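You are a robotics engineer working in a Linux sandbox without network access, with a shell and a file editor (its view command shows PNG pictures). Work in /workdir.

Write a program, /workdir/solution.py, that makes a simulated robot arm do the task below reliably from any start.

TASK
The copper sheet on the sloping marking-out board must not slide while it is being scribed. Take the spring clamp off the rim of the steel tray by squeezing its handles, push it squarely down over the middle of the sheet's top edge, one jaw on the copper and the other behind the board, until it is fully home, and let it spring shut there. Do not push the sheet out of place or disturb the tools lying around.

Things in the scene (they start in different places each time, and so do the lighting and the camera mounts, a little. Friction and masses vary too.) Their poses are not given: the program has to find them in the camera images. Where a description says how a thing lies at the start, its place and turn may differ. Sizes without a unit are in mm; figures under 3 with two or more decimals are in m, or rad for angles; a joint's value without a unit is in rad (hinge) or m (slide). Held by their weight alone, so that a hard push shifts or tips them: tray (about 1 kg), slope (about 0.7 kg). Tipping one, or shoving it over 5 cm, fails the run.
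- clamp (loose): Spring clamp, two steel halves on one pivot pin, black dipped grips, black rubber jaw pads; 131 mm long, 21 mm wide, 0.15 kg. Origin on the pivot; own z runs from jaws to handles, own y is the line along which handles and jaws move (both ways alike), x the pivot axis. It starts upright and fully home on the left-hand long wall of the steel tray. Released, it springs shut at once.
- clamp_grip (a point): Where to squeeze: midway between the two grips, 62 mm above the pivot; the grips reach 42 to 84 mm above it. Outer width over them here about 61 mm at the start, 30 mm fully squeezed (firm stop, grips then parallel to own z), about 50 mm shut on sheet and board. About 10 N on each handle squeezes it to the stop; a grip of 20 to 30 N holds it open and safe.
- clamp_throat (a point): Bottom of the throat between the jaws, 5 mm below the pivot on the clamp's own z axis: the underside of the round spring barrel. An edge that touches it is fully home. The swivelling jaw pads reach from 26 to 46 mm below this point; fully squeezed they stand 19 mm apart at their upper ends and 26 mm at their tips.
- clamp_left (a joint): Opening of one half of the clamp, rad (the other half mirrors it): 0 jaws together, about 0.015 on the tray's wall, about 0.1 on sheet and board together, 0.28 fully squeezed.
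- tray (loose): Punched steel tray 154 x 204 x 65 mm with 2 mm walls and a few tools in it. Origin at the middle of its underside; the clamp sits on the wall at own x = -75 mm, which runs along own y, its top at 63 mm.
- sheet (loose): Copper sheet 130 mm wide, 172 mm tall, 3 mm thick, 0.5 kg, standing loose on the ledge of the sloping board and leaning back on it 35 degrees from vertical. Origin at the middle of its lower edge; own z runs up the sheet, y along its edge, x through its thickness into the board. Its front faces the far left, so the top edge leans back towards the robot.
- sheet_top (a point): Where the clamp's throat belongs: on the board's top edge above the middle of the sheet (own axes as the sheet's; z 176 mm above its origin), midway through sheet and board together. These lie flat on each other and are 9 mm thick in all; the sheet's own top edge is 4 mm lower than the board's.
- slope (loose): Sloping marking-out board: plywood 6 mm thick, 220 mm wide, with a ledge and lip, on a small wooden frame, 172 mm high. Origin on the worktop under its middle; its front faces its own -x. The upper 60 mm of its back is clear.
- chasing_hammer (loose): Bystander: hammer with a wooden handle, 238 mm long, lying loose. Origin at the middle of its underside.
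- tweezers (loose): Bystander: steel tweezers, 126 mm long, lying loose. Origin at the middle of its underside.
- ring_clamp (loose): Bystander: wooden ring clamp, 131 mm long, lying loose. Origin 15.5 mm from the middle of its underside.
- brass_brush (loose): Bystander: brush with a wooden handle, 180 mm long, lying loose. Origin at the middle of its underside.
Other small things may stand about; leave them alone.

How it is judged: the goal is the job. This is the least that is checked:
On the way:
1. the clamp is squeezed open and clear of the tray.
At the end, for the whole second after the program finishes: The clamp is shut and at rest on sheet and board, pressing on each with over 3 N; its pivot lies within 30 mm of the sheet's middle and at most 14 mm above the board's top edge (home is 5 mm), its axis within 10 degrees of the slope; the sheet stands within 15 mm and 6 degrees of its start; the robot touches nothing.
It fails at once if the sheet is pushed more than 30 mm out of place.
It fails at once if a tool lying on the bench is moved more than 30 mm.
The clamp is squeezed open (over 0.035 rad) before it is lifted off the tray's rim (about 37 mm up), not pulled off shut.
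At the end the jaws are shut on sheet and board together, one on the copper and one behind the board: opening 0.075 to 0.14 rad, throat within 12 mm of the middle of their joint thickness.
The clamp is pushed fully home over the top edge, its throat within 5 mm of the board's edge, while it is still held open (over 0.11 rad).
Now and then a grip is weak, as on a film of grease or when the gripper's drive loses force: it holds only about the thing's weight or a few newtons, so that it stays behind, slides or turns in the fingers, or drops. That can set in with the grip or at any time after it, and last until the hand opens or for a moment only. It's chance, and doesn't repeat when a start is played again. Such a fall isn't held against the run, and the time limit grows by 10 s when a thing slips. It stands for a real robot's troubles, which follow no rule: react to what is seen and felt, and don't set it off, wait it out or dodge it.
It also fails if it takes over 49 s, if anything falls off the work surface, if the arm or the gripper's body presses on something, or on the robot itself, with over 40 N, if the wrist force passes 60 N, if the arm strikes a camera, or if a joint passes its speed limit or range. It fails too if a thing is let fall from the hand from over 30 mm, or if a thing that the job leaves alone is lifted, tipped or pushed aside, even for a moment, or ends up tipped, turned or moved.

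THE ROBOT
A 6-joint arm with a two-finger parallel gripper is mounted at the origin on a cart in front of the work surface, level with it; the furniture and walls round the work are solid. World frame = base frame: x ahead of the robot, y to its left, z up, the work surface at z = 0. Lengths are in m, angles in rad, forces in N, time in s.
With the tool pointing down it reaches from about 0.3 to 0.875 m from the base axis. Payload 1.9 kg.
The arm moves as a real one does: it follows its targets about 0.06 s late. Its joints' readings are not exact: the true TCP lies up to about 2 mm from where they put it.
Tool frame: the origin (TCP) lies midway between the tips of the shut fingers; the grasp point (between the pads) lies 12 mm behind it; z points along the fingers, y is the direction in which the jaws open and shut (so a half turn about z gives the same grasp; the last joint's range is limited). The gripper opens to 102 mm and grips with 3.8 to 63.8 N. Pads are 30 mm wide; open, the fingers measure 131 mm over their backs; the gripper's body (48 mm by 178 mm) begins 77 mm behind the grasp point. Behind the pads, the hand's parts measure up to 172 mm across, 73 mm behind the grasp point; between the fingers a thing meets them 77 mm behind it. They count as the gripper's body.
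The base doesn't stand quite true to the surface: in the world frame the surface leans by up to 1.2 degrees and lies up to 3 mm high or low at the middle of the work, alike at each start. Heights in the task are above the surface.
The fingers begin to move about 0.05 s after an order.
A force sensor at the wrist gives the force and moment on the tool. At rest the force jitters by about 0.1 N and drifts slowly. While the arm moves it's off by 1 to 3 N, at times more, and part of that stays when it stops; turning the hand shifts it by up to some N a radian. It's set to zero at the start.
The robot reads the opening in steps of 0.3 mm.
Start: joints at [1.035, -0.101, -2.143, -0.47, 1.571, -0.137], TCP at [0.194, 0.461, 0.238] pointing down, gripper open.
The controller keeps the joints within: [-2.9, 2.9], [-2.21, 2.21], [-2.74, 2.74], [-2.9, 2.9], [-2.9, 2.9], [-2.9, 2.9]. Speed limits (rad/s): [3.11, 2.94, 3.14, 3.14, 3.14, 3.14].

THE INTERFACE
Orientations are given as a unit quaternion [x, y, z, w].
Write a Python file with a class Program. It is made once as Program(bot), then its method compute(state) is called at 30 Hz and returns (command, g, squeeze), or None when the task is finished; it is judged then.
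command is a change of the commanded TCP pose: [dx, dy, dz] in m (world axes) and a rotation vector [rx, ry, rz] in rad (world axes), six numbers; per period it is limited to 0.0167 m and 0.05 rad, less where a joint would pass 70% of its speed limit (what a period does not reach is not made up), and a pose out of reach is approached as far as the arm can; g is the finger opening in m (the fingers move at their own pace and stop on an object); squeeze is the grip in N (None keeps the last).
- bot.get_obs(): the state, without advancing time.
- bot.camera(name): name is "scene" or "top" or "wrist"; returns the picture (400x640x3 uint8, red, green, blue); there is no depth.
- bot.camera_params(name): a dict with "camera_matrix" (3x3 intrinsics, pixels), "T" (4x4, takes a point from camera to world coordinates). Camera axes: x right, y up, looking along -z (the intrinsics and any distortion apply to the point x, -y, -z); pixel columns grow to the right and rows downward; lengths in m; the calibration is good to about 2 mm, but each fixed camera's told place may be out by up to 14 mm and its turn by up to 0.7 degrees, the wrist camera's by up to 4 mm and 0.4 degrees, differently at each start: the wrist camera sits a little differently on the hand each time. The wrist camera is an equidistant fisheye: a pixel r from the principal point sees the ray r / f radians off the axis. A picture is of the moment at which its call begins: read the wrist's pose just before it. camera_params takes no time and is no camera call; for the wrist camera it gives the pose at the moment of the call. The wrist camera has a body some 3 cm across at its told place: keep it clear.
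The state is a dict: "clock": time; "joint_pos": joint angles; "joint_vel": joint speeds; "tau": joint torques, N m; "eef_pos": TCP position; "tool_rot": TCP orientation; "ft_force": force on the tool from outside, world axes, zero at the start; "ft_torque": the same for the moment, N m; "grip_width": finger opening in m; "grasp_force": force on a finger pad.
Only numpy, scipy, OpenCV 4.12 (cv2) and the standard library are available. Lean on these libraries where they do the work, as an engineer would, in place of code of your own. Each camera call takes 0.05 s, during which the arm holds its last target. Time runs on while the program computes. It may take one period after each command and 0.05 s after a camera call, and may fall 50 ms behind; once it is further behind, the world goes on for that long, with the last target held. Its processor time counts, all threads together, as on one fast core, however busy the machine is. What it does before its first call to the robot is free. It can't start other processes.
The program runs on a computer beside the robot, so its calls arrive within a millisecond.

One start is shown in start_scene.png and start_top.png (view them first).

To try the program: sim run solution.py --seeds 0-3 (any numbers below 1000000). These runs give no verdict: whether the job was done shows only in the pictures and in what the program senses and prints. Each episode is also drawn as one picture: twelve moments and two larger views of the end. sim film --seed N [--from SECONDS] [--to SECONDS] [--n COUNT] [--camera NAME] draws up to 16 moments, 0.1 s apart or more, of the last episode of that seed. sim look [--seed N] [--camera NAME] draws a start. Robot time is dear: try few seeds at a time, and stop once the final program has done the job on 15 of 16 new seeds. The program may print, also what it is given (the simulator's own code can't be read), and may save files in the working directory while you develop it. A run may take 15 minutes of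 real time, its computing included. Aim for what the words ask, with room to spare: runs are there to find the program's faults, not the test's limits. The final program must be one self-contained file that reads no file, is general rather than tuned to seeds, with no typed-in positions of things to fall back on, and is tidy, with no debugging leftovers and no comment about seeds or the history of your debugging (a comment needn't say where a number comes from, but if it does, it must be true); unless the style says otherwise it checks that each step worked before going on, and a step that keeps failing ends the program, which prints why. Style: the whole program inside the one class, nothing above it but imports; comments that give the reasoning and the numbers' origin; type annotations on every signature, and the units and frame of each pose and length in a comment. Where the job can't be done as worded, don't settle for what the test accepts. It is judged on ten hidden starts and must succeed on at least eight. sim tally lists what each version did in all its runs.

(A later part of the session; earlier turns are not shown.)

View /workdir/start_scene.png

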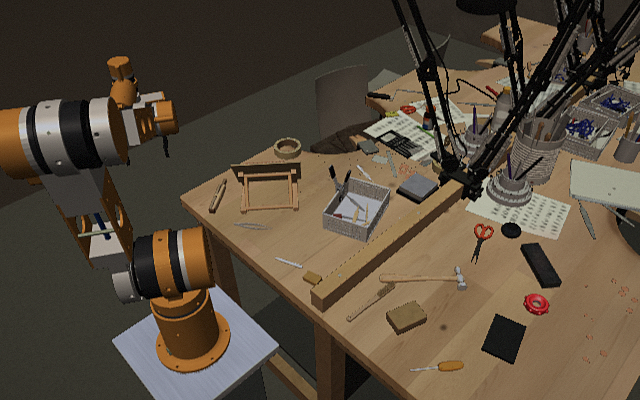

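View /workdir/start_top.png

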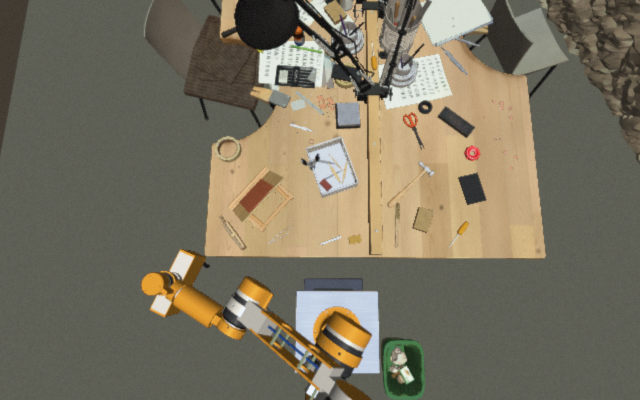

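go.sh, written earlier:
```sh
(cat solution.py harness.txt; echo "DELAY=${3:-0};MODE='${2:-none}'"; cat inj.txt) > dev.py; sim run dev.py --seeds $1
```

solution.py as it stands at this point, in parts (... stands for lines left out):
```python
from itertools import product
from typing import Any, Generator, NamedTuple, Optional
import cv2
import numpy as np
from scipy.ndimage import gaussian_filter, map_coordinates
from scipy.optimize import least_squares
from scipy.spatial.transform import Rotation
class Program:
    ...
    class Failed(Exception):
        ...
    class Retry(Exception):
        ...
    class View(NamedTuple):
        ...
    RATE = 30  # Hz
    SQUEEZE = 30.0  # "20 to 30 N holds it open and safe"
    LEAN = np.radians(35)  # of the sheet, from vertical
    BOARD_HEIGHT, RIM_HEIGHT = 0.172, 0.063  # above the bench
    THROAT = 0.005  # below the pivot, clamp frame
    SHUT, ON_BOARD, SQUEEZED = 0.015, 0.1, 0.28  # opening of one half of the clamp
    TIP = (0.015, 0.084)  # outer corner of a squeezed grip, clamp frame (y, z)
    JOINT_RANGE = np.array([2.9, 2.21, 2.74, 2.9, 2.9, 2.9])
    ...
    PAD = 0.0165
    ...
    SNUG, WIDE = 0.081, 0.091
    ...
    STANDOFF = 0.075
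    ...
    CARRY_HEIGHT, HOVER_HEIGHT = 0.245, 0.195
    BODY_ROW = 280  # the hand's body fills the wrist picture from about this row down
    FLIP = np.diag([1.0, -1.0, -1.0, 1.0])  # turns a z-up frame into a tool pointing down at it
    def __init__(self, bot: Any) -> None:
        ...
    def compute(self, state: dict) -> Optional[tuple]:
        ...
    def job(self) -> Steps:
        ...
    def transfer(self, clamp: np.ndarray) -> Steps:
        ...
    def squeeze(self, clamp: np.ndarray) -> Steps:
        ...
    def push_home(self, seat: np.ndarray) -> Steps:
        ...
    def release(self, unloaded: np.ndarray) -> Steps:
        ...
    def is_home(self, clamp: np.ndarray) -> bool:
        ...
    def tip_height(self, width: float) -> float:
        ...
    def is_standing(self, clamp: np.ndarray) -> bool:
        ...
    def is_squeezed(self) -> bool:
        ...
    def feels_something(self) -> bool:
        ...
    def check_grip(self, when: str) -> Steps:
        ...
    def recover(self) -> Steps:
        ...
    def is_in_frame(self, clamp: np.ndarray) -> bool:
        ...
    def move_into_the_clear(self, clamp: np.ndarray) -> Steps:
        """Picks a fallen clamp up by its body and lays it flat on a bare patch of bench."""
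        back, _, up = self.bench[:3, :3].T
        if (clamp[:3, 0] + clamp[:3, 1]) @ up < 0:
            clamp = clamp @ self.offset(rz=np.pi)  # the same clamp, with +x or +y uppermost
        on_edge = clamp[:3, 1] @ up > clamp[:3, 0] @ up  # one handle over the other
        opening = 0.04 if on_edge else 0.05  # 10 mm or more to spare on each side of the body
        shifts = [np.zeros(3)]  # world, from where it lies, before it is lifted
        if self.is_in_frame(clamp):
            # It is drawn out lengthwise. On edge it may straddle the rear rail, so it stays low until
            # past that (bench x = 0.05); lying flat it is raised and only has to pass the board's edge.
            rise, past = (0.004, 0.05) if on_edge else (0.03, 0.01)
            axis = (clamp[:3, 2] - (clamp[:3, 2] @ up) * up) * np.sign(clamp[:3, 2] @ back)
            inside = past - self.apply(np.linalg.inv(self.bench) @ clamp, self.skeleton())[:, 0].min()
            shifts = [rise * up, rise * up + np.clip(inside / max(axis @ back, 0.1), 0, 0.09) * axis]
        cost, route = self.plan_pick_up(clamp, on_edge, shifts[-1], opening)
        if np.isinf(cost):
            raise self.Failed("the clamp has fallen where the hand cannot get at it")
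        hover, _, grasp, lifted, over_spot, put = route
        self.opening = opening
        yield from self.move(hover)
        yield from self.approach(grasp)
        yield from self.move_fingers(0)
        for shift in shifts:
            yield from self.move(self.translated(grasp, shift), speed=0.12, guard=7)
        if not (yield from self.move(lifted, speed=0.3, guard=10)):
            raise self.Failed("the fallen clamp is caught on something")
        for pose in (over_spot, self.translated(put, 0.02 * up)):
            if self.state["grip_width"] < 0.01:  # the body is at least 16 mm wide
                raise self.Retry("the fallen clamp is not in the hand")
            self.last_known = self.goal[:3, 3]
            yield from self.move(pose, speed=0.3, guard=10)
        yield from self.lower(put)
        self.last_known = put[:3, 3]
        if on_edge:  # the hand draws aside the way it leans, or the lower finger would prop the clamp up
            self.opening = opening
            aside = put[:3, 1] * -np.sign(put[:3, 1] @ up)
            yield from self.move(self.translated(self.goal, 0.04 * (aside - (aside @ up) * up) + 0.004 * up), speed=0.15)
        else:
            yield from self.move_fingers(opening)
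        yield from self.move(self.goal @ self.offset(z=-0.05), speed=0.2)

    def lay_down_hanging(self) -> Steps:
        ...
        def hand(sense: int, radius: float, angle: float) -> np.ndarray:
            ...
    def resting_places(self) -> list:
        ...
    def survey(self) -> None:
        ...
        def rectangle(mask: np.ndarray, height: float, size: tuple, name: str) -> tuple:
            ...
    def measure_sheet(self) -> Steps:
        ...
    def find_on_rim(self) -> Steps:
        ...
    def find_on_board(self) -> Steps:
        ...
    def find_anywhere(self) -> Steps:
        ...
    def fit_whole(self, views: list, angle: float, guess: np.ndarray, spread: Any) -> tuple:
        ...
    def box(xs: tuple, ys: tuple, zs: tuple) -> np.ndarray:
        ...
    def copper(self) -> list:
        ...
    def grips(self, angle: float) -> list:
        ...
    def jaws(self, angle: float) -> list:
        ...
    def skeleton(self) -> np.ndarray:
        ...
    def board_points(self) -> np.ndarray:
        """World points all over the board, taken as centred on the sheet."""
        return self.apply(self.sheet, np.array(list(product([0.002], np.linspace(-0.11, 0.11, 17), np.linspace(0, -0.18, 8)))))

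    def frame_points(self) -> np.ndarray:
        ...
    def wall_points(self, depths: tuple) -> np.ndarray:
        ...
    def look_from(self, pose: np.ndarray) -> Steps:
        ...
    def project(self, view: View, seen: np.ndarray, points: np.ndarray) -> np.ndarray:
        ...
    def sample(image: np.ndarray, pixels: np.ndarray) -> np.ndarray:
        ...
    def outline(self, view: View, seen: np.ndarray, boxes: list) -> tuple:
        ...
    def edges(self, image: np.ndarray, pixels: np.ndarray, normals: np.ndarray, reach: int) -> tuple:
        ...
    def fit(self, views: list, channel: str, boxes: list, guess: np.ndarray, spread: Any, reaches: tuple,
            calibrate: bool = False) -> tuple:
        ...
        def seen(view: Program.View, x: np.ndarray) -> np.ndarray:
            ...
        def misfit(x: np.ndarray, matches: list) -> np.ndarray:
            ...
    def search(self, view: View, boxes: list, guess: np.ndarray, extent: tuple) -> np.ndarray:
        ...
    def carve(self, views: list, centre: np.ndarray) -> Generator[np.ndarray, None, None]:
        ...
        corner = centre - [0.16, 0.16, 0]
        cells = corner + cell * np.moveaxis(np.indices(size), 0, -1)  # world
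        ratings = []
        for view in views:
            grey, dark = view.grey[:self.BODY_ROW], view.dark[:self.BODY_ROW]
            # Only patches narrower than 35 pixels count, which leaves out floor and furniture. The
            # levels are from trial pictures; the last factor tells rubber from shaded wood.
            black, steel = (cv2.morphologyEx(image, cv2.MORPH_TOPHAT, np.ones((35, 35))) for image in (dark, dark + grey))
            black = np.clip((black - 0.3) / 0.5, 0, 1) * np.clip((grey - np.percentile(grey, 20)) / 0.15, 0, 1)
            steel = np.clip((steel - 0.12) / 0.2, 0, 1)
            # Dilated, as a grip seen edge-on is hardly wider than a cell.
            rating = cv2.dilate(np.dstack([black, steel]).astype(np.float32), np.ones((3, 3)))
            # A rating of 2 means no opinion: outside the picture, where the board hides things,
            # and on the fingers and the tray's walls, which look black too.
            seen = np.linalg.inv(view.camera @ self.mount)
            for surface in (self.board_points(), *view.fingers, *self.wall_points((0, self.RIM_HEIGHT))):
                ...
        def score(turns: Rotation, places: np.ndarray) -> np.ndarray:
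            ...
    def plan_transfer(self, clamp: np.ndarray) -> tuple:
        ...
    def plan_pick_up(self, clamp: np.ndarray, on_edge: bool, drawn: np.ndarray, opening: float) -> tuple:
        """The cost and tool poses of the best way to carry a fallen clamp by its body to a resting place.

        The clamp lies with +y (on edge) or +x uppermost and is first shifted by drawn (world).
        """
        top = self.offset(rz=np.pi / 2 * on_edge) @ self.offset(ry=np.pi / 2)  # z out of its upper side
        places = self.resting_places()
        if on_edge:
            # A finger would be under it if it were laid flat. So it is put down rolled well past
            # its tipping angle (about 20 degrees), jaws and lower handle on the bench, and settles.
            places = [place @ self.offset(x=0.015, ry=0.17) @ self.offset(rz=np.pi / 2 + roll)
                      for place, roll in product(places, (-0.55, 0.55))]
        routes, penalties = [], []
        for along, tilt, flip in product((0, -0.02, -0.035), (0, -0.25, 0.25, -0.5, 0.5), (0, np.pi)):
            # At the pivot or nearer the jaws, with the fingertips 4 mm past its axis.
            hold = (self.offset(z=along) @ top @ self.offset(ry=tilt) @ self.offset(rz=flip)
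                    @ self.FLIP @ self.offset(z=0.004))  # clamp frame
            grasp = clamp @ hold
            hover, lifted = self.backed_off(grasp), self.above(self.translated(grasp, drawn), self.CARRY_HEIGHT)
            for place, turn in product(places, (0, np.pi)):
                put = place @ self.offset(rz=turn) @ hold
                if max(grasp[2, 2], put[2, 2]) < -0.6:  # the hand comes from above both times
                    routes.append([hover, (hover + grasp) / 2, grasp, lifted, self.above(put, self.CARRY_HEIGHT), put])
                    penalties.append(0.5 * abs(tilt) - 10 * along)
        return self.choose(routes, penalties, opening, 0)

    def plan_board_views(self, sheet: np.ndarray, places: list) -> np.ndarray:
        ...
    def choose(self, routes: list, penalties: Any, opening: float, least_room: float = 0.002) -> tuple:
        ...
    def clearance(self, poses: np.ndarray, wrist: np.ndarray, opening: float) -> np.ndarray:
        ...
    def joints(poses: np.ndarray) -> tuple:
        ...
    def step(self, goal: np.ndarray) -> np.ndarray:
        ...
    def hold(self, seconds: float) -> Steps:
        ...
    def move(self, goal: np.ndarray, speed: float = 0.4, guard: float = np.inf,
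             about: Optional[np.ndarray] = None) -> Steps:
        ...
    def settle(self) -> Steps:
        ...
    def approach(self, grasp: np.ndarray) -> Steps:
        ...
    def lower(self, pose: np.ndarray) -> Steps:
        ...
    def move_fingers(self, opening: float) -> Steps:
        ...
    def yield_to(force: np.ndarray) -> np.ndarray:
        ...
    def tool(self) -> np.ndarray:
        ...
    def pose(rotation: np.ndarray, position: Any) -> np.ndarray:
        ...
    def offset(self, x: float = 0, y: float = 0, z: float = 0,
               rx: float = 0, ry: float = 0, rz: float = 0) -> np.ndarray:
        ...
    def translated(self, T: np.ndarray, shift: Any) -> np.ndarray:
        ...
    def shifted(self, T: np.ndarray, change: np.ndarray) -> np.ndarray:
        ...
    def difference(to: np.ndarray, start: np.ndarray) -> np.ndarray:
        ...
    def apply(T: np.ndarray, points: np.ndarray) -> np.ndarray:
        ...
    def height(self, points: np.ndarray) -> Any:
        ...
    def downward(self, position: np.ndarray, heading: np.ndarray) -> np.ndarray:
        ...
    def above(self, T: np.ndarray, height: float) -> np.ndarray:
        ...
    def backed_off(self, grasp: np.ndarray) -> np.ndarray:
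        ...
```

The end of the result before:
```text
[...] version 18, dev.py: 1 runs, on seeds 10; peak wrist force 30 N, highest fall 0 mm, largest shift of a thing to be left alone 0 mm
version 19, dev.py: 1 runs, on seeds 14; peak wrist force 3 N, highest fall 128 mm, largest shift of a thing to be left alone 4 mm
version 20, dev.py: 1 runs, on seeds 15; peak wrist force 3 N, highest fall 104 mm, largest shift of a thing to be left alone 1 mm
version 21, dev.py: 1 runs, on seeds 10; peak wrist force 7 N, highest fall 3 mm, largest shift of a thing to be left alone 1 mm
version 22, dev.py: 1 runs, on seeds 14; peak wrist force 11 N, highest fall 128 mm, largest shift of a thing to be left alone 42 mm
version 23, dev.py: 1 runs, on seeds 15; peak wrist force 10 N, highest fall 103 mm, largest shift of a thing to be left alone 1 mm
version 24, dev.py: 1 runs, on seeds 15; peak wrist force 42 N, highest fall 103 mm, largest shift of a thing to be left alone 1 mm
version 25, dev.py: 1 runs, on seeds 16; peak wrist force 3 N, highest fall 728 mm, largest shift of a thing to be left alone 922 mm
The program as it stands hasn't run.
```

```bash
cd /workdir && ls -t | head -20; sim film --seed 16 --n 16; cat go.sh inj.txt; sim tally --help 2>&1 | head -20
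```

```text
m.png
t16.py
solution.py
pics
d
dev.py
inj.txt
t11.py
t15.py
t14.py
more.txt
t12.py
t13.py
m2.png
go.sh
v1.py
t10.py
t9.py
t8.py
inj0.txt
picture: /workdir/pics/part_4_16.png
(cat solution.py harness.txt; echo "DELAY=${3:-0};MODE='${2:-none}'"; cat inj.txt) > dev.py; sim run dev.py --seeds $1
_B2=Program
class Program(_B2):
    _t=None;_done=False
    def choose(s,routes,pen,op,*a):
        c,r=super().choose(routes,pen,op,*a)
        if r is not None and not getattr(s,'_q',0):
            k=[i for i,x in enumerate(routes) if np.array_equal(x,r)][0];print('  %.1f choose'%s.state['clock'],len(routes),'cost %.2f'%c,'pen',pen[k])
        return c,r
    def resting_places(s):
        s._q=1;r=super().resting_places();s._q=0;print('  rest',len(r),r[0][:3,3],r[0][:3,2]);return r
    def fit(s,v,ch,*a,**k):
        r=super().fit(v,ch,*a,**k)
        if s.state['clock']>8.5: print('  %.1f fit'%s.state['clock'],ch,r[0][:3,3],r[0][2,:3].round(2),round(r[1],2))
        return r
    def compute(s,st):
        o=super().compute(st)
        if not o or MODE=='none': return o
        c,g,q=o;t=st['clock']
        if s._t is None and s.held is not None: s._t=t+DELAY
        if s._t and t>=s._t and not s._done:
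            if MODE=='drop': g=0.1; s._done=t>s._t+0.8
            if MODE=='moment': q=3.8; s._done=t>s._t+0.25
            if MODE=='weak': q=3.8; s._done=g>0.075
        return c,g,q
usage: sim tally [-h] [program]

positional arguments:
  program

options:
  -h, --help  show this help message and exit
```

View /workdir/pics/part_4_16.png

```bash
cd /workdir && ls -lt pics | head; ls -lt d | head -5; cat L.py; cat harness.txt
```

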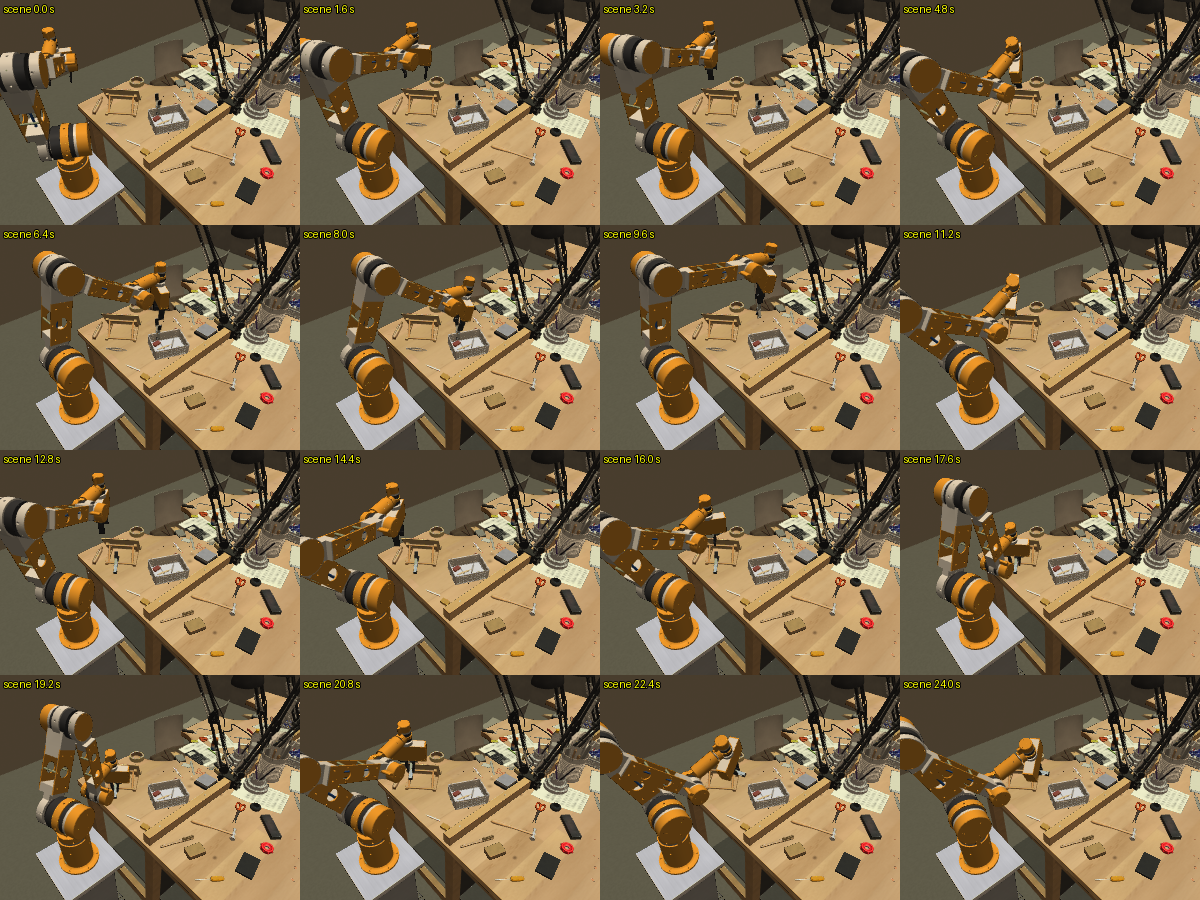

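```text
total 33212
-rw-r--r-- 1 agent agent 551240 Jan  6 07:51 part_4_16.png
-rw-r--r-- 1 agent agent 903278 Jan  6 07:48 film_32_16.png
-rw-r--r-- 1 agent agent 893039 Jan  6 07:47 film_31_15.png
-rw-r--r-- 1 agent agent 661777 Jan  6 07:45 part_3_15.png
-rw-r--r-- 1 agent agent 942355 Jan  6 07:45 film_30_15.png
-rw-r--r-- 1 agent agent 878129 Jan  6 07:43 film_29_14.png
-rw-r--r-- 1 agent agent 908210 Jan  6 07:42 film_28_10.png
-rw-r--r-- 1 agent agent 576757 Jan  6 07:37 part_2_10.png
-rw-r--r-- 1 agent agent 898410 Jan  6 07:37 film_27_15.png
total 304320
-rw-r--r-- 1 agent agent  7622737 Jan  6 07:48 r_22166080.pkl
-rw-r--r-- 1 agent agent 15092986 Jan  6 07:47 r_22155594.pkl
-rw-r--r-- 1 agent agent 10042414 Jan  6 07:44 r_22143060.pkl
-rw-r--r-- 1 agent agent 10065817 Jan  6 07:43 r_22135735.pkl
import pickle,numpy as np,cv2,sys
np.set_printoptions(precision=4,suppress=True,linewidth=170)
def load(f):
    ims=[];sts=[]
    with open(f,'rb') as h:
        while True:
            try:k,x=pickle.load(h)
            except Exception:break
            (ims if k=='im' else sts).append(x)
    return ims,sts
def sheet(ims,out,crop=None):
    r=[]
    for x in ims:
        im=x['im'][...,::-1].copy()
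        if crop: im=cv2.resize(im[crop[1]:crop[1]+200,crop[0]:crop[0]+213],(640,600),interpolation=cv2.INTER_CUBIC)
        cv2.putText(im,x['tag'],(5,25),0,0.7,(0,255,0),2);r.append(im)
    while len(r)%3:r.append(r[0]*0)
    cv2.imwrite(out,np.vstack([np.hstack(r[i:i+3]) for i in range(0,len(r),3)]))
def table(sts,t0,t1,k=1):
    from scipy.spatial.transform import Rotation as Rot
    for x in [x for x in sts if t0<=x['st']['clock']<=t1][::k]:
        s=x['st'];R=Rot.from_quat(s['tool_rot']).as_matrix()
        print('%.2f g%.1f w%.1f gf%.1f'%(s['clock'],x['g']*1e3,s['grip_width']*1e3,s['grasp_force']),'F',(R.T@s['ft_force']).round(1),'M',(R.T@s['ft_torque']).round(2),'err',(R.T@(s['eef_pos']-x['goal'][:3,3])*1e3).round(1),'z %.1f'%(s['eef_pos'][2]*1e3))

import pickle as _pk, time as _tm
_Base=Program
class _Bot:
    def __init__(s,b,f): s.b=b;s.f=f
    def get_obs(s): return s.b.get_obs()
    def camera_params(s,n): return s.b.camera_params(n)
    def camera(s,n):
        st=s.b.get_obs();p=s.b.camera_params(n);im=s.b.camera(n)
        _pk.dump(('im',dict(n=n,st=st,K=p['camera_matrix'],T=p['T'],im=im,tag='%.1f'%st['clock'])),s.f);s.f.flush();return im
class Program(_Base):
    def __init__(s,bot):
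        np.set_printoptions(precision=4,suppress=True)
        n='/workdir/d/r_%d.pkl'%(_tm.time()*100%1e8);print(n)
        s._f=open(n,'wb');super().__init__(_Bot(bot,s._f));s._t0=None
    def compute(s,st):
        o=super().compute(st)
        #HOOK
        _pk.dump(('st',dict(st=st,goal=s.goal,g=s.opening,mount=s.mount)),s._f);s._f.flush()
        return o
```

```bash
cd /workdir && sim film --seed 16 --n 6 --camera top --from 9 --to 24
```

View /workdir/pics/film_32_16.png

```text
picture: /workdir/pics/part_5_16.png
```

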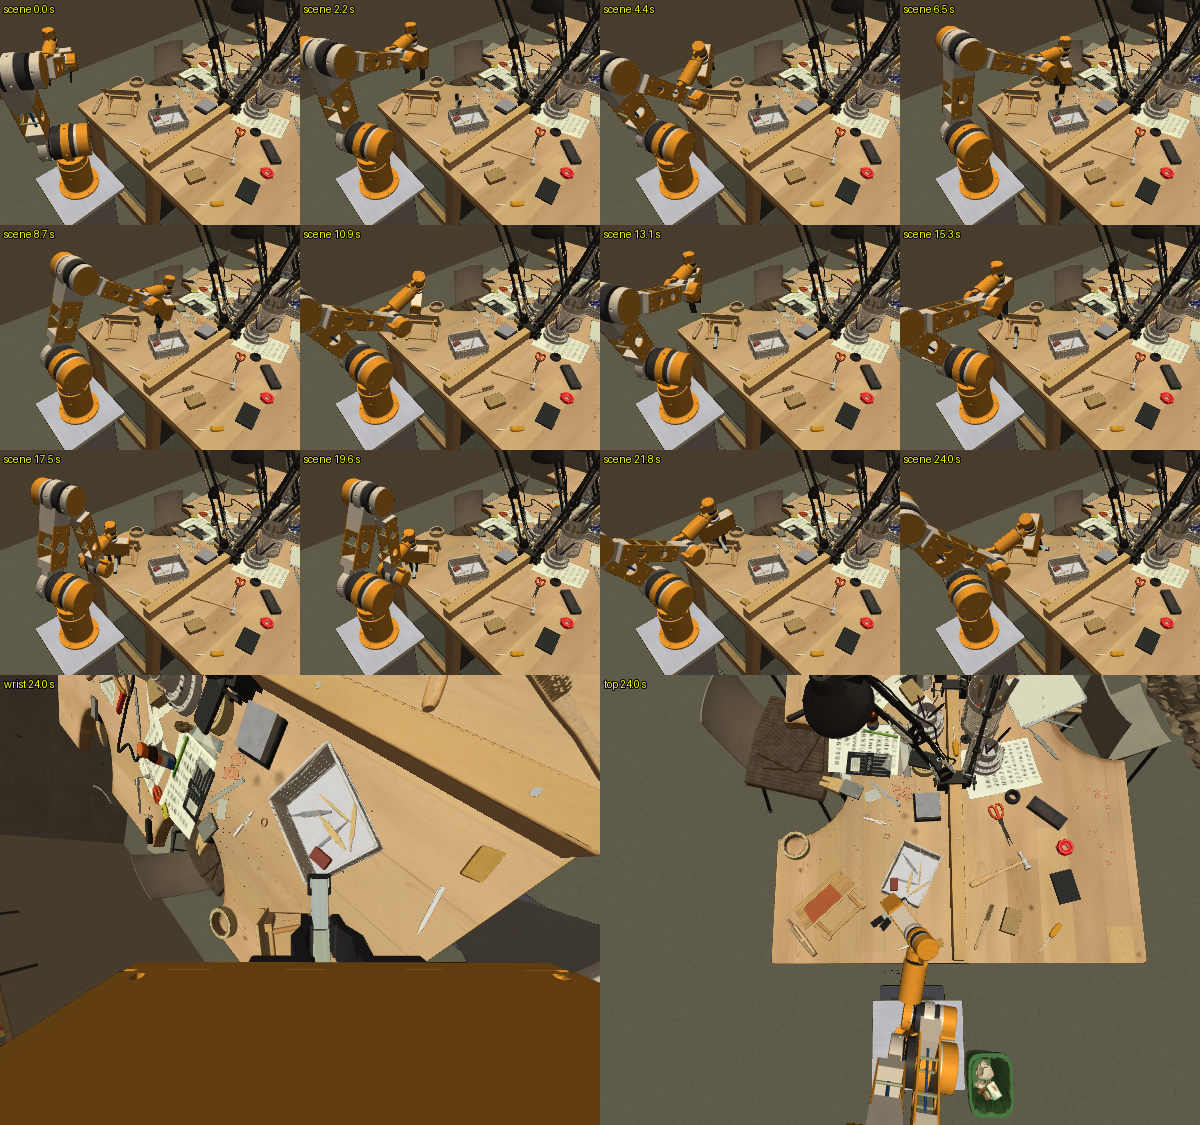

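```bash
cd /workdir && sim film --seed 16 --n 8 --from 10.8 --to 12.2
```

View /workdir/pics/part_5_16.png

```text
picture: /workdir/pics/part_6_16.png
```

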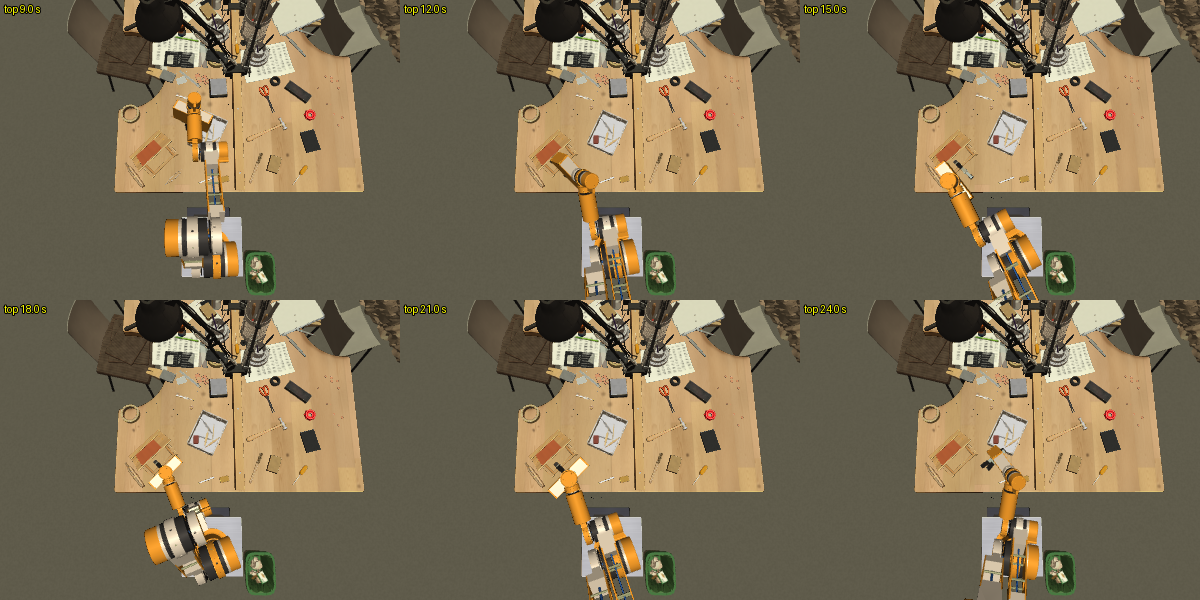

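```bash
cd /workdir && python3 - <<'E'
s=open('solution.py').read()
a="""            hover, lifted = self.backed_off(grasp), self.above(self.translated(grasp, drawn), self.CARRY_HEIGHT)
            for place, turn in product(places, (0, np.pi)):
                put = place @ self.offset(rz=turn) @ hold
                if max(grasp[2, 2], put[2, 2]) < -0.6:  # the hand comes from above both times
                    routes.append([hover, (hover + grasp) / 2, grasp, lifted, self.above(put, self.CARRY_HEIGHT), put])
                    penalties.append(0.5 * abs(tilt) - 10 * along)
"""
b="""            hover, free = self.backed_off(grasp), self.translated(grasp, drawn)
            lifted = self.above(free, self.CARRY_HEIGHT)
            for place, turn in product(places, (0, np.pi)):
                put = place @ self.offset(rz=turn) @ hold
                if max(grasp[2, 2], put[2, 2]) < -0.6:  # the hand comes from above both times
                    over_spot = self.above(put, self.CARRY_HEIGHT)
                    # The poses half way are listed too, as the elbow may be bent most there.
                    routes.append([hover, (hover + grasp) / 2, grasp, (free + lifted) / 2, lifted,
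                                   over_spot, (over_spot + put) / 2, put])
                    penalties.append(0.5 * abs(tilt) - 10 * along)
"""
assert a in s; s=s.replace(a,b)
a="hover, _, grasp, lifted, over_spot, put = route"
assert a in s; s=s.replace(a,"hover, _, grasp, _, lifted, over_spot, _, put = route")
open('solution.py','w').write(s)
E
cat t14.py; time python3 t14.py; time python3 t12.py | tail -15; awk 'length>120{print FILENAME": "FNR": "length}' solution.py; python3 -m pyflakes solution.py
```

```text
from t11 import *
import types
cases=[(fs[7],[-2,-1,-1]),(fs[8],[-2,-1,-1]),(fs[9],[-2,-1,-1]),('d/r_21979380.pkl',[6,7,8]),('d/r_22026491.pkl',[6,7,8]),('d/r_22094716.pkl',[6,7,8]),('d/r_22099313.pkl',[6,7,8])]
for f,idx in cases:
    P,C,i=setup(f);P.verb=0;P.q=[i[k] for k in idx];P.shares=[]
    if idx[0]<0: P.last_known=i[-2]['st']['eef_pos']+[.04,0,0]
    else: T=tool(i[idx[0]]);P.last_known=T[:3,3]+.02*P.bench[:3,0]+.06*T[:3,0]
    print(f)
    try:
        C=drive(P.find_anywhere());print('  ',(np.linalg.inv(P.bench)@C)[:3,3],(np.linalg.inv(P.bench)@C)[:3,2],P.is_in_frame(C),P.plan_transfer(C)[0])
        ch=P.choose
        def c2(routes,pen,op,*a):
            r=ch(routes,pen,op,*a)
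            if op<.06:
                R=np.array(routes);j,w=P.joints(R);cl=P.clearance(R,w,op);k=cl.min(1).argmax();print('   best per stage',cl.max(0).round(3),'best',cl[k].round(3),'q',abs(j[k]).max(0).round(1),'cost',r[0])
            return r
        P.choose=c2;P.state=dict(P.state,grip_width=.06);t=time.time();drive(P.move_into_the_clear(C));print('   t',time.time()-t)
    except Exception as e: print('  ',repr(e),P.shares)
d/r_21857770.pkl
   [0.0561 0.0287 0.0312] [-0.8675  0.3104  0.3886] True inf
   rest 4 [ 0.5828 -0.4268  0.0223] [-0.8339 -0.5518  0.0096] 0.38
   choose 240 cost 1.65 pen 0.0 room [0.061 0.043 0.01  0.073 0.1   0.225 0.122 0.01 ] q3 -2.58 q6 [0.2 0.2 0.1 0.2 0.2 2.3 2.3 2.3]
   best per stage [0.099 0.067 0.019 0.079 0.122 0.235 0.123 0.012] best [0.061 0.043 0.01  0.073 0.1   0.233 0.122 0.01 ] q [1.2 2.  3.1 1.9 1.6 3. ] cost 1.6508499767589675
   t 1.6329021453857422
d/r_21862060.pkl
   [0.0152 0.0002 0.025 ] [-0.7172 -0.6079 -0.3408] True inf
   rest 4 [ 0.4412 -0.0625  0.0122] [-0.1438  0.9894 -0.0189] 0.3
   choose 120 cost inf pen 0.0 room [ 0.026 -0.004 -0.022  0.026  0.051  0.182  0.062  0.015] q3 -2.48 q6 [2.2 2.1 2.1 2.  2.  1.1 1.1 1.1]
   best per stage [ 0.086  0.014 -0.015  0.051  0.076  0.207  0.134  0.015] best [ 0.024  0.014 -0.015  0.051  0.076  0.132  0.043 -0.006] q [0.6 0.5 2.3 1.1 1.9 1.9] cost inf
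   Failed('the clamp has fallen where the hand cannot get at it') [0.13, 0.87, 0.87, 0.68]
d/r_21866355.pkl
   [ 0.095  -0.0026  0.0332] [-0.9214  0.0253  0.3878] True inf
   rest 4 [ 0.6957 -0.2558  0.0172] [-0.8345 -0.5509  0.0056] 0.27
   choose 240 cost 1.59 pen 0.125 room [0.095 0.056 0.025 0.068 0.099 0.165 0.119 0.012] q3 -2.39 q6 [-0.2 -0.2 -0.2 -0.2 -0.2 -1.7 -1.7 -1.7]
   best per stage [0.135 0.056 0.035 0.075 0.142 0.22  0.123 0.012] best [0.095 0.056 0.035 0.068 0.099 0.165 0.119 0.012] q [1.1 1.  2.4 1.5 1.6 3. ] cost 1.58648278443717
   t 1.130908489227295
d/r_21979380.pkl
   [-0.1142  0.1593  0.0134] [-0.9458 -0.3236  0.0257] False inf
   rest 4 [0.438  0.0786 0.0098] [-0.6325  0.7743 -0.0185] 0.25
   choose 120 cost 1.44 pen 0.125 room [0.079 0.035 0.011 0.032 0.084 0.146 0.058 0.011] q3 -2.28 q6 [-0.6 -0.6 -0.6 -0.6 -0.6 -0.1 -0.1 -0.1]
   best per stage [0.089 0.047 0.011 0.037 0.095 0.181 0.065 0.015] best [0.079 0.035 0.011 0.032 0.084 0.147 0.055 0.011] q [0.4 0.8 2.5 1.8 1.4 2.6] cost 1.4366254339243412
   t 0.8848798274993896
d/r_22026491.pkl
   [ 0.0613 -0.002   0.0396] [-0.9724  0.0175  0.2325] True inf
   rest 4 [0.7283 0.2196 0.008 ] [-0.4831 -0.8754  0.0149] 0.24
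   choose 240 cost 1.20 pen 0.125 room [0.042 0.032 0.015 0.08  0.113 0.121 0.042 0.012] q3 -2.23 q6 [-0.7 -0.7 -0.7 -0.8 -0.8 -1.7 -1.7 -1.7]
   best per stage [0.106 0.086 0.035 0.093 0.151 0.144 0.081 0.012] best [0.042 0.032 0.015 0.08  0.113 0.121 0.042 0.012] q [0.4 0.5 2.2 1.1 1.5 1.7] cost 1.201523017589937
   t 1.2565927505493164
d/r_22094716.pkl
   [0.0965 0.0025 0.031 ] [-0.9092  0.1061  0.4026] True inf
   rest 3 [ 0.4232 -0.6687  0.0223] [-0.9428 -0.3334  0.0012] 0.16
   choose 144 cost 2.15 pen 0.25 room [0.064 0.028 0.003 0.048 0.098 0.225 0.114 0.003] q3 -1.95 q6 [2.  2.  2.  2.  2.  1.9 1.9 1.9]
   best per stage [0.092 0.042 0.003 0.051 0.128 0.231 0.123 0.012] best [0.064 0.028 0.003 0.048 0.098 0.153 0.12  0.009] q [1.2 1.9 3.1 0.9 1.9 2. ] cost 2.1542151913378427
   t 0.892411470413208
d/r_22099313.pkl
   [0.1105 0.2308 0.0291] [-0.1022  0.9927  0.0635] False inf
   rest 4 [ 0.5771 -0.4377  0.0191] [ 0.227   0.9738 -0.0146] 0.23
   choose 240 cost 1.25 pen 0.125 room [0.113 0.054 0.03  0.06  0.091 0.152 0.12  0.012] q3 -2.05 q6 [-2.2 -2.2 -2.2 -2.2 -2.2 -1.3 -1.3 -1.3]
   best per stage [0.113 0.055 0.031 0.068 0.112 0.229 0.122 0.012] best [0.113 0.054 0.03  0.06  0.091 0.104 0.072 0.012] q [0.6 1.  2.1 0.9 1.7 2. ] cost 1.2525278203428933
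   t 0.9400711059570312
25 [(0.33, 0.1), (1.09, 0.2), (0.31, 0.1)] -2.65 1.71 4
29 [(0.3, 0.1), (1.71, 0.6), (0.55, 0.2)] -2.63 1.77 4
33 [(0.26, 0), (0.87, 0.2), (0.12, 0)] -2.56 1.68 4
34 [(0.28, 0), (0.93, 0.2), (0.2, 0)] -2.61 1.71 4
129 [(0.37, 0.2), (1.95, 0.6), (0.57, 0.2)] -2.66 1.68 4
229 [(0.37, 0.2), (2.29, 0.6), (0.58, 0.2)] -2.7 1.68 4
125 [(0.33, 0.1), (1.45, 0.4), (0.48, 0.2)] -2.63 1.68 4
225 [(0.39, 0.2), (1.47, 0.4), (0.49, 0.2)] -2.64 1.71 4
solution.py: 295: 121
solution.py: 542: 127
solution.py: 673: 122

real	0m21.976s
user	0m19.639s
sys	0m2.212s

real	0m15.743s
user	0m14.899s
sys	0m1.171s
```

```bash
cd /workdir && python3 - <<'E'
s=open('solution.py').read()
for a,b in [
("""            yield from self.move(self.translated(self.goal, 0.04 * (aside - (aside @ up) * up) + 0.004 * up), speed=0.15)
""","""            shift = 0.04 * (aside - (aside @ up) * up) + 0.004 * up  # world
            yield from self.move(self.translated(self.goal, shift), speed=0.15)
"""),
("""        return self.apply(self.sheet, np.array(list(product([0.002], np.linspace(-0.11, 0.11, 17), np.linspace(0, -0.18, 8)))))
""","""        grid = product([0.002], np.linspace(-0.11, 0.11, 17), np.linspace(0, -0.18, 8))  # sheet frame
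        return self.apply(self.sheet, np.array(list(grid)))
"""),
("""            black, steel = (cv2.morphologyEx(image, cv2.MORPH_TOPHAT, np.ones((35, 35))) for image in (dark, dark + grey))
""","""            black, steel = (cv2.morphologyEx(image, cv2.MORPH_TOPHAT, np.ones((35, 35)))
                            for image in (dark, dark + grey))
"""),
]:
    assert a in s; s=s.replace(a,b)
open('solution.py','w').write(s)
E
awk 'length>120{print FILENAME": "FNR": "length}' solution.py; sim run solution.py --seeds 100-103
```

```text
seed 100: ran (20.23 s, 0.07 s of it while the program computed)
  peaks (forces smoothed over 0.04 s; joint_speed as a share of its limit): {'wrist_N': 5.97, 'joint_speed': 0.5}
  printed:
    At 18.9 s the clamp is -3.4 mm off the edge, -0.4 mm from the middle, 0.2 mm across and 0.8 degrees askew
seed 101: ran (27.42 s, 0.06 s of it while the program computed)
  peaks (forces smoothed over 0.04 s; joint_speed as a share of its limit): {'wrist_N': 7.33, 'joint_speed': 0.52}
  printed:
    At 17.5 s the clamp is 6.0 mm off the edge, 0.5 mm from the middle, -4.1 mm across and 4.9 degrees askew
    At 26.1 s the clamp is -1.9 mm off the edge, -0.7 mm from the middle, 0.0 mm across and 0.9 degrees askew
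seed 102: ran (20.32 s, 0.06 s of it while the program computed)
  peaks (forces smoothed over 0.04 s; joint_speed as a share of its limit): {'wrist_N': 5.85, 'joint_speed': 0.53}
  printed:
    At 19.0 s the clamp is -1.9 mm off the edge, -0.8 mm from the middle, 0.2 mm across and 0.8 degrees askew
seed 103: ran (18.02 s, 0.06 s of it while the program computed)
  peaks (forces smoothed over 0.04 s; joint_speed as a share of its limit): {'wrist_N': 5.22, 'joint_speed': 0.46}
  printed:
    At 16.7 s the clamp is -1.5 mm off the edge, 0.1 mm from the middle, 0.4 mm across and 0.7 degrees askew
seed 100 drawn, picture: /workdir/pics/film_36_100.png
seed 101 drawn, picture: /workdir/pics/film_36_101.png
seed 102 drawn, picture: /workdir/pics/film_36_102.png
seed 103 drawn, picture: /workdir/pics/film_36_103.png
4 run
```

View /workdir/pics/film_36_101.png

```bash
cd /workdir && sim film --seed 101 --from 10 --to 16 --n 16 --camera wrist; sim tally | tail -3
```

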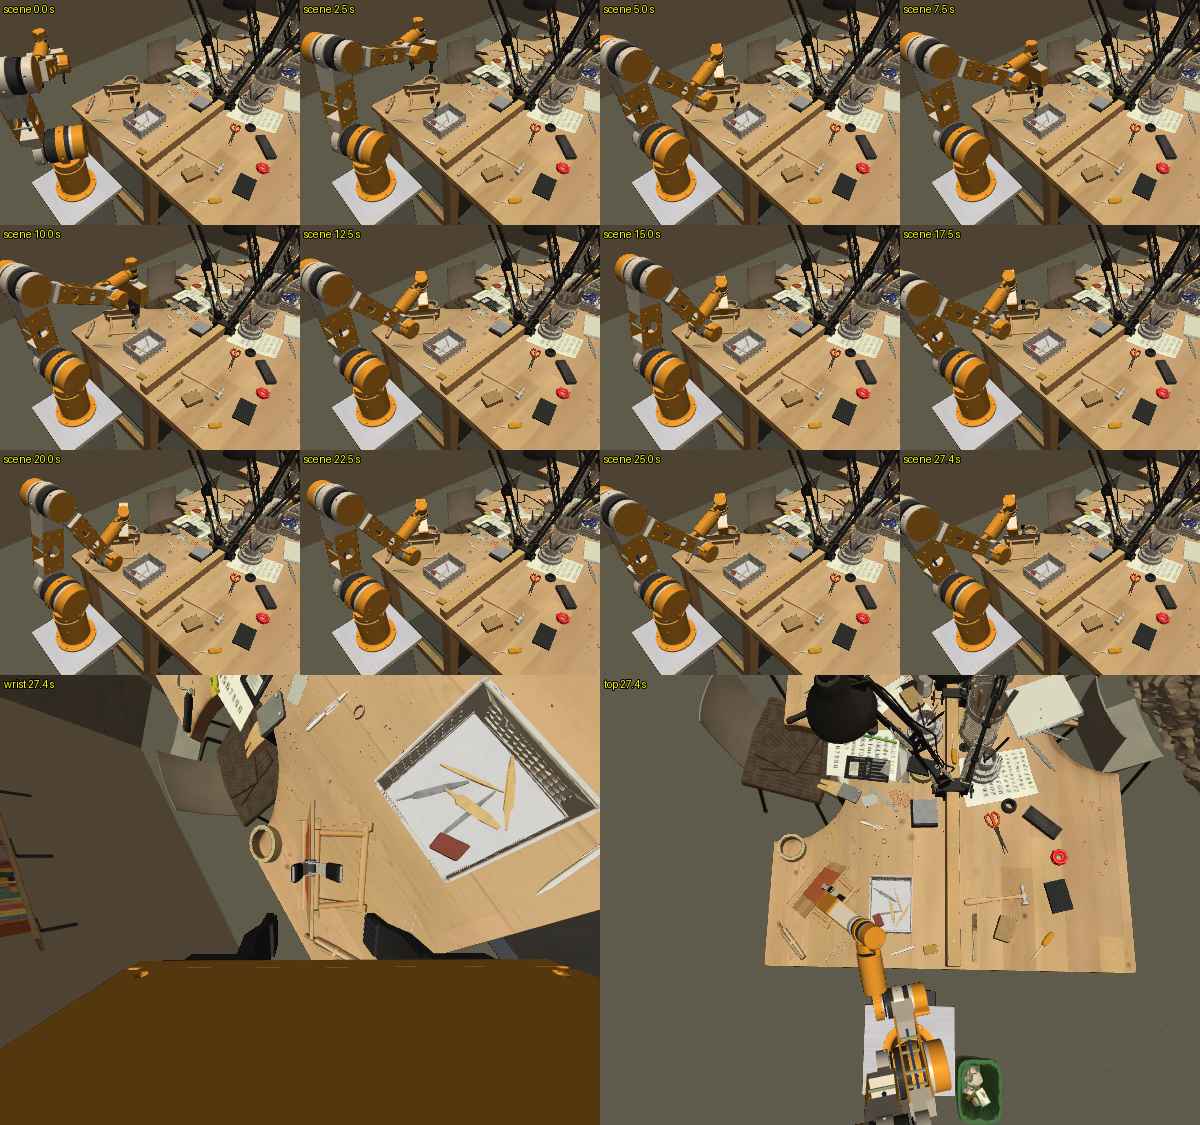

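```text
picture: /workdir/pics/part_7_101.png
version 24, dev.py: 1 runs, on seeds 15; peak wrist force 42 N, highest fall 103 mm, largest shift of a thing to be left alone 1 mm
version 25, dev.py: 1 runs, on seeds 16; peak wrist force 3 N, highest fall 728 mm, largest shift of a thing to be left alone 922 mm
version 26, solution.py as it stands: 4 runs, on seeds 100-103; peak wrist force 7 N, highest fall 0 mm, largest shift of a thing to be left alone 2 mm
```

View /workdir/pics/part_7_101.png

```bash
cd /workdir && sim film --seed 101 --from 17.5 --to 26.1 --n 2 --camera wrist
```

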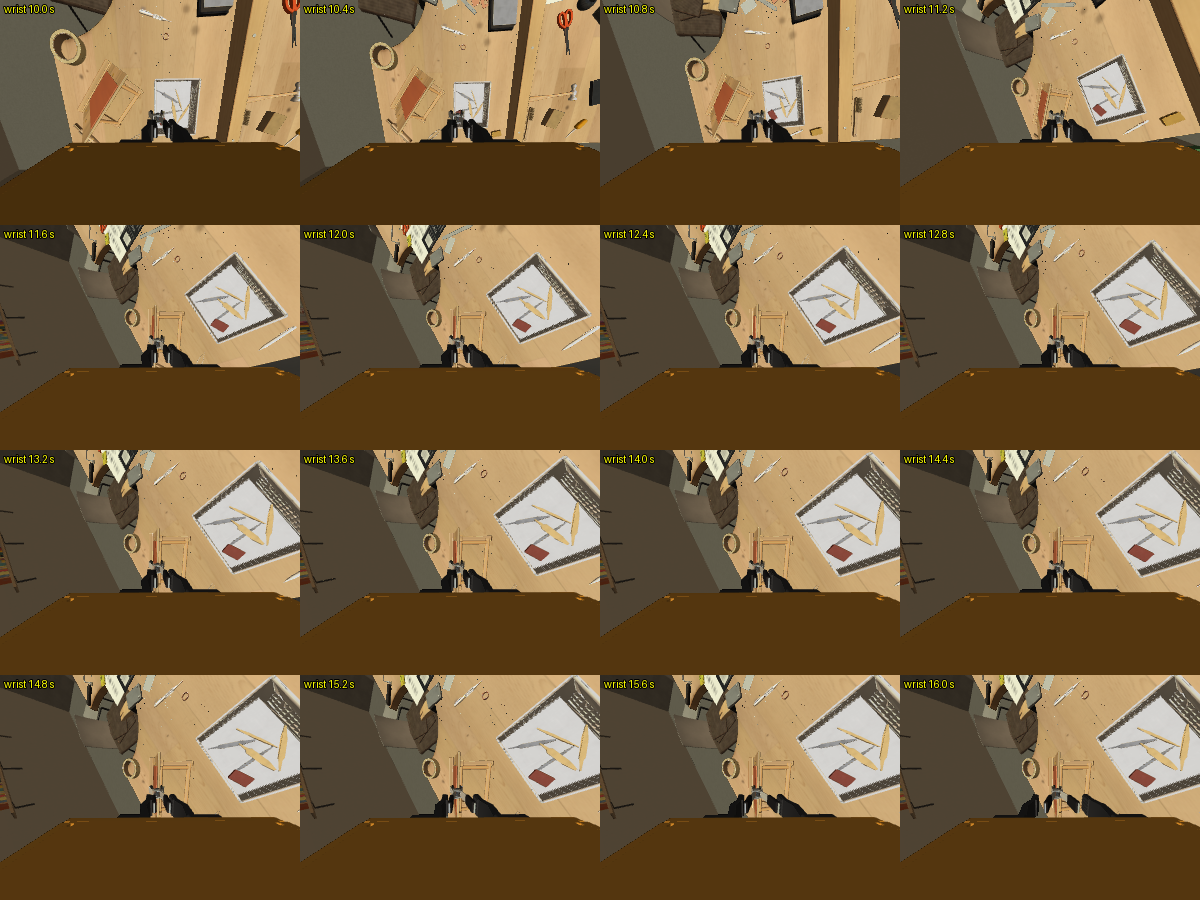

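```text
picture: /workdir/pics/part_8_101.png
```

View /workdir/pics/part_8_101.png

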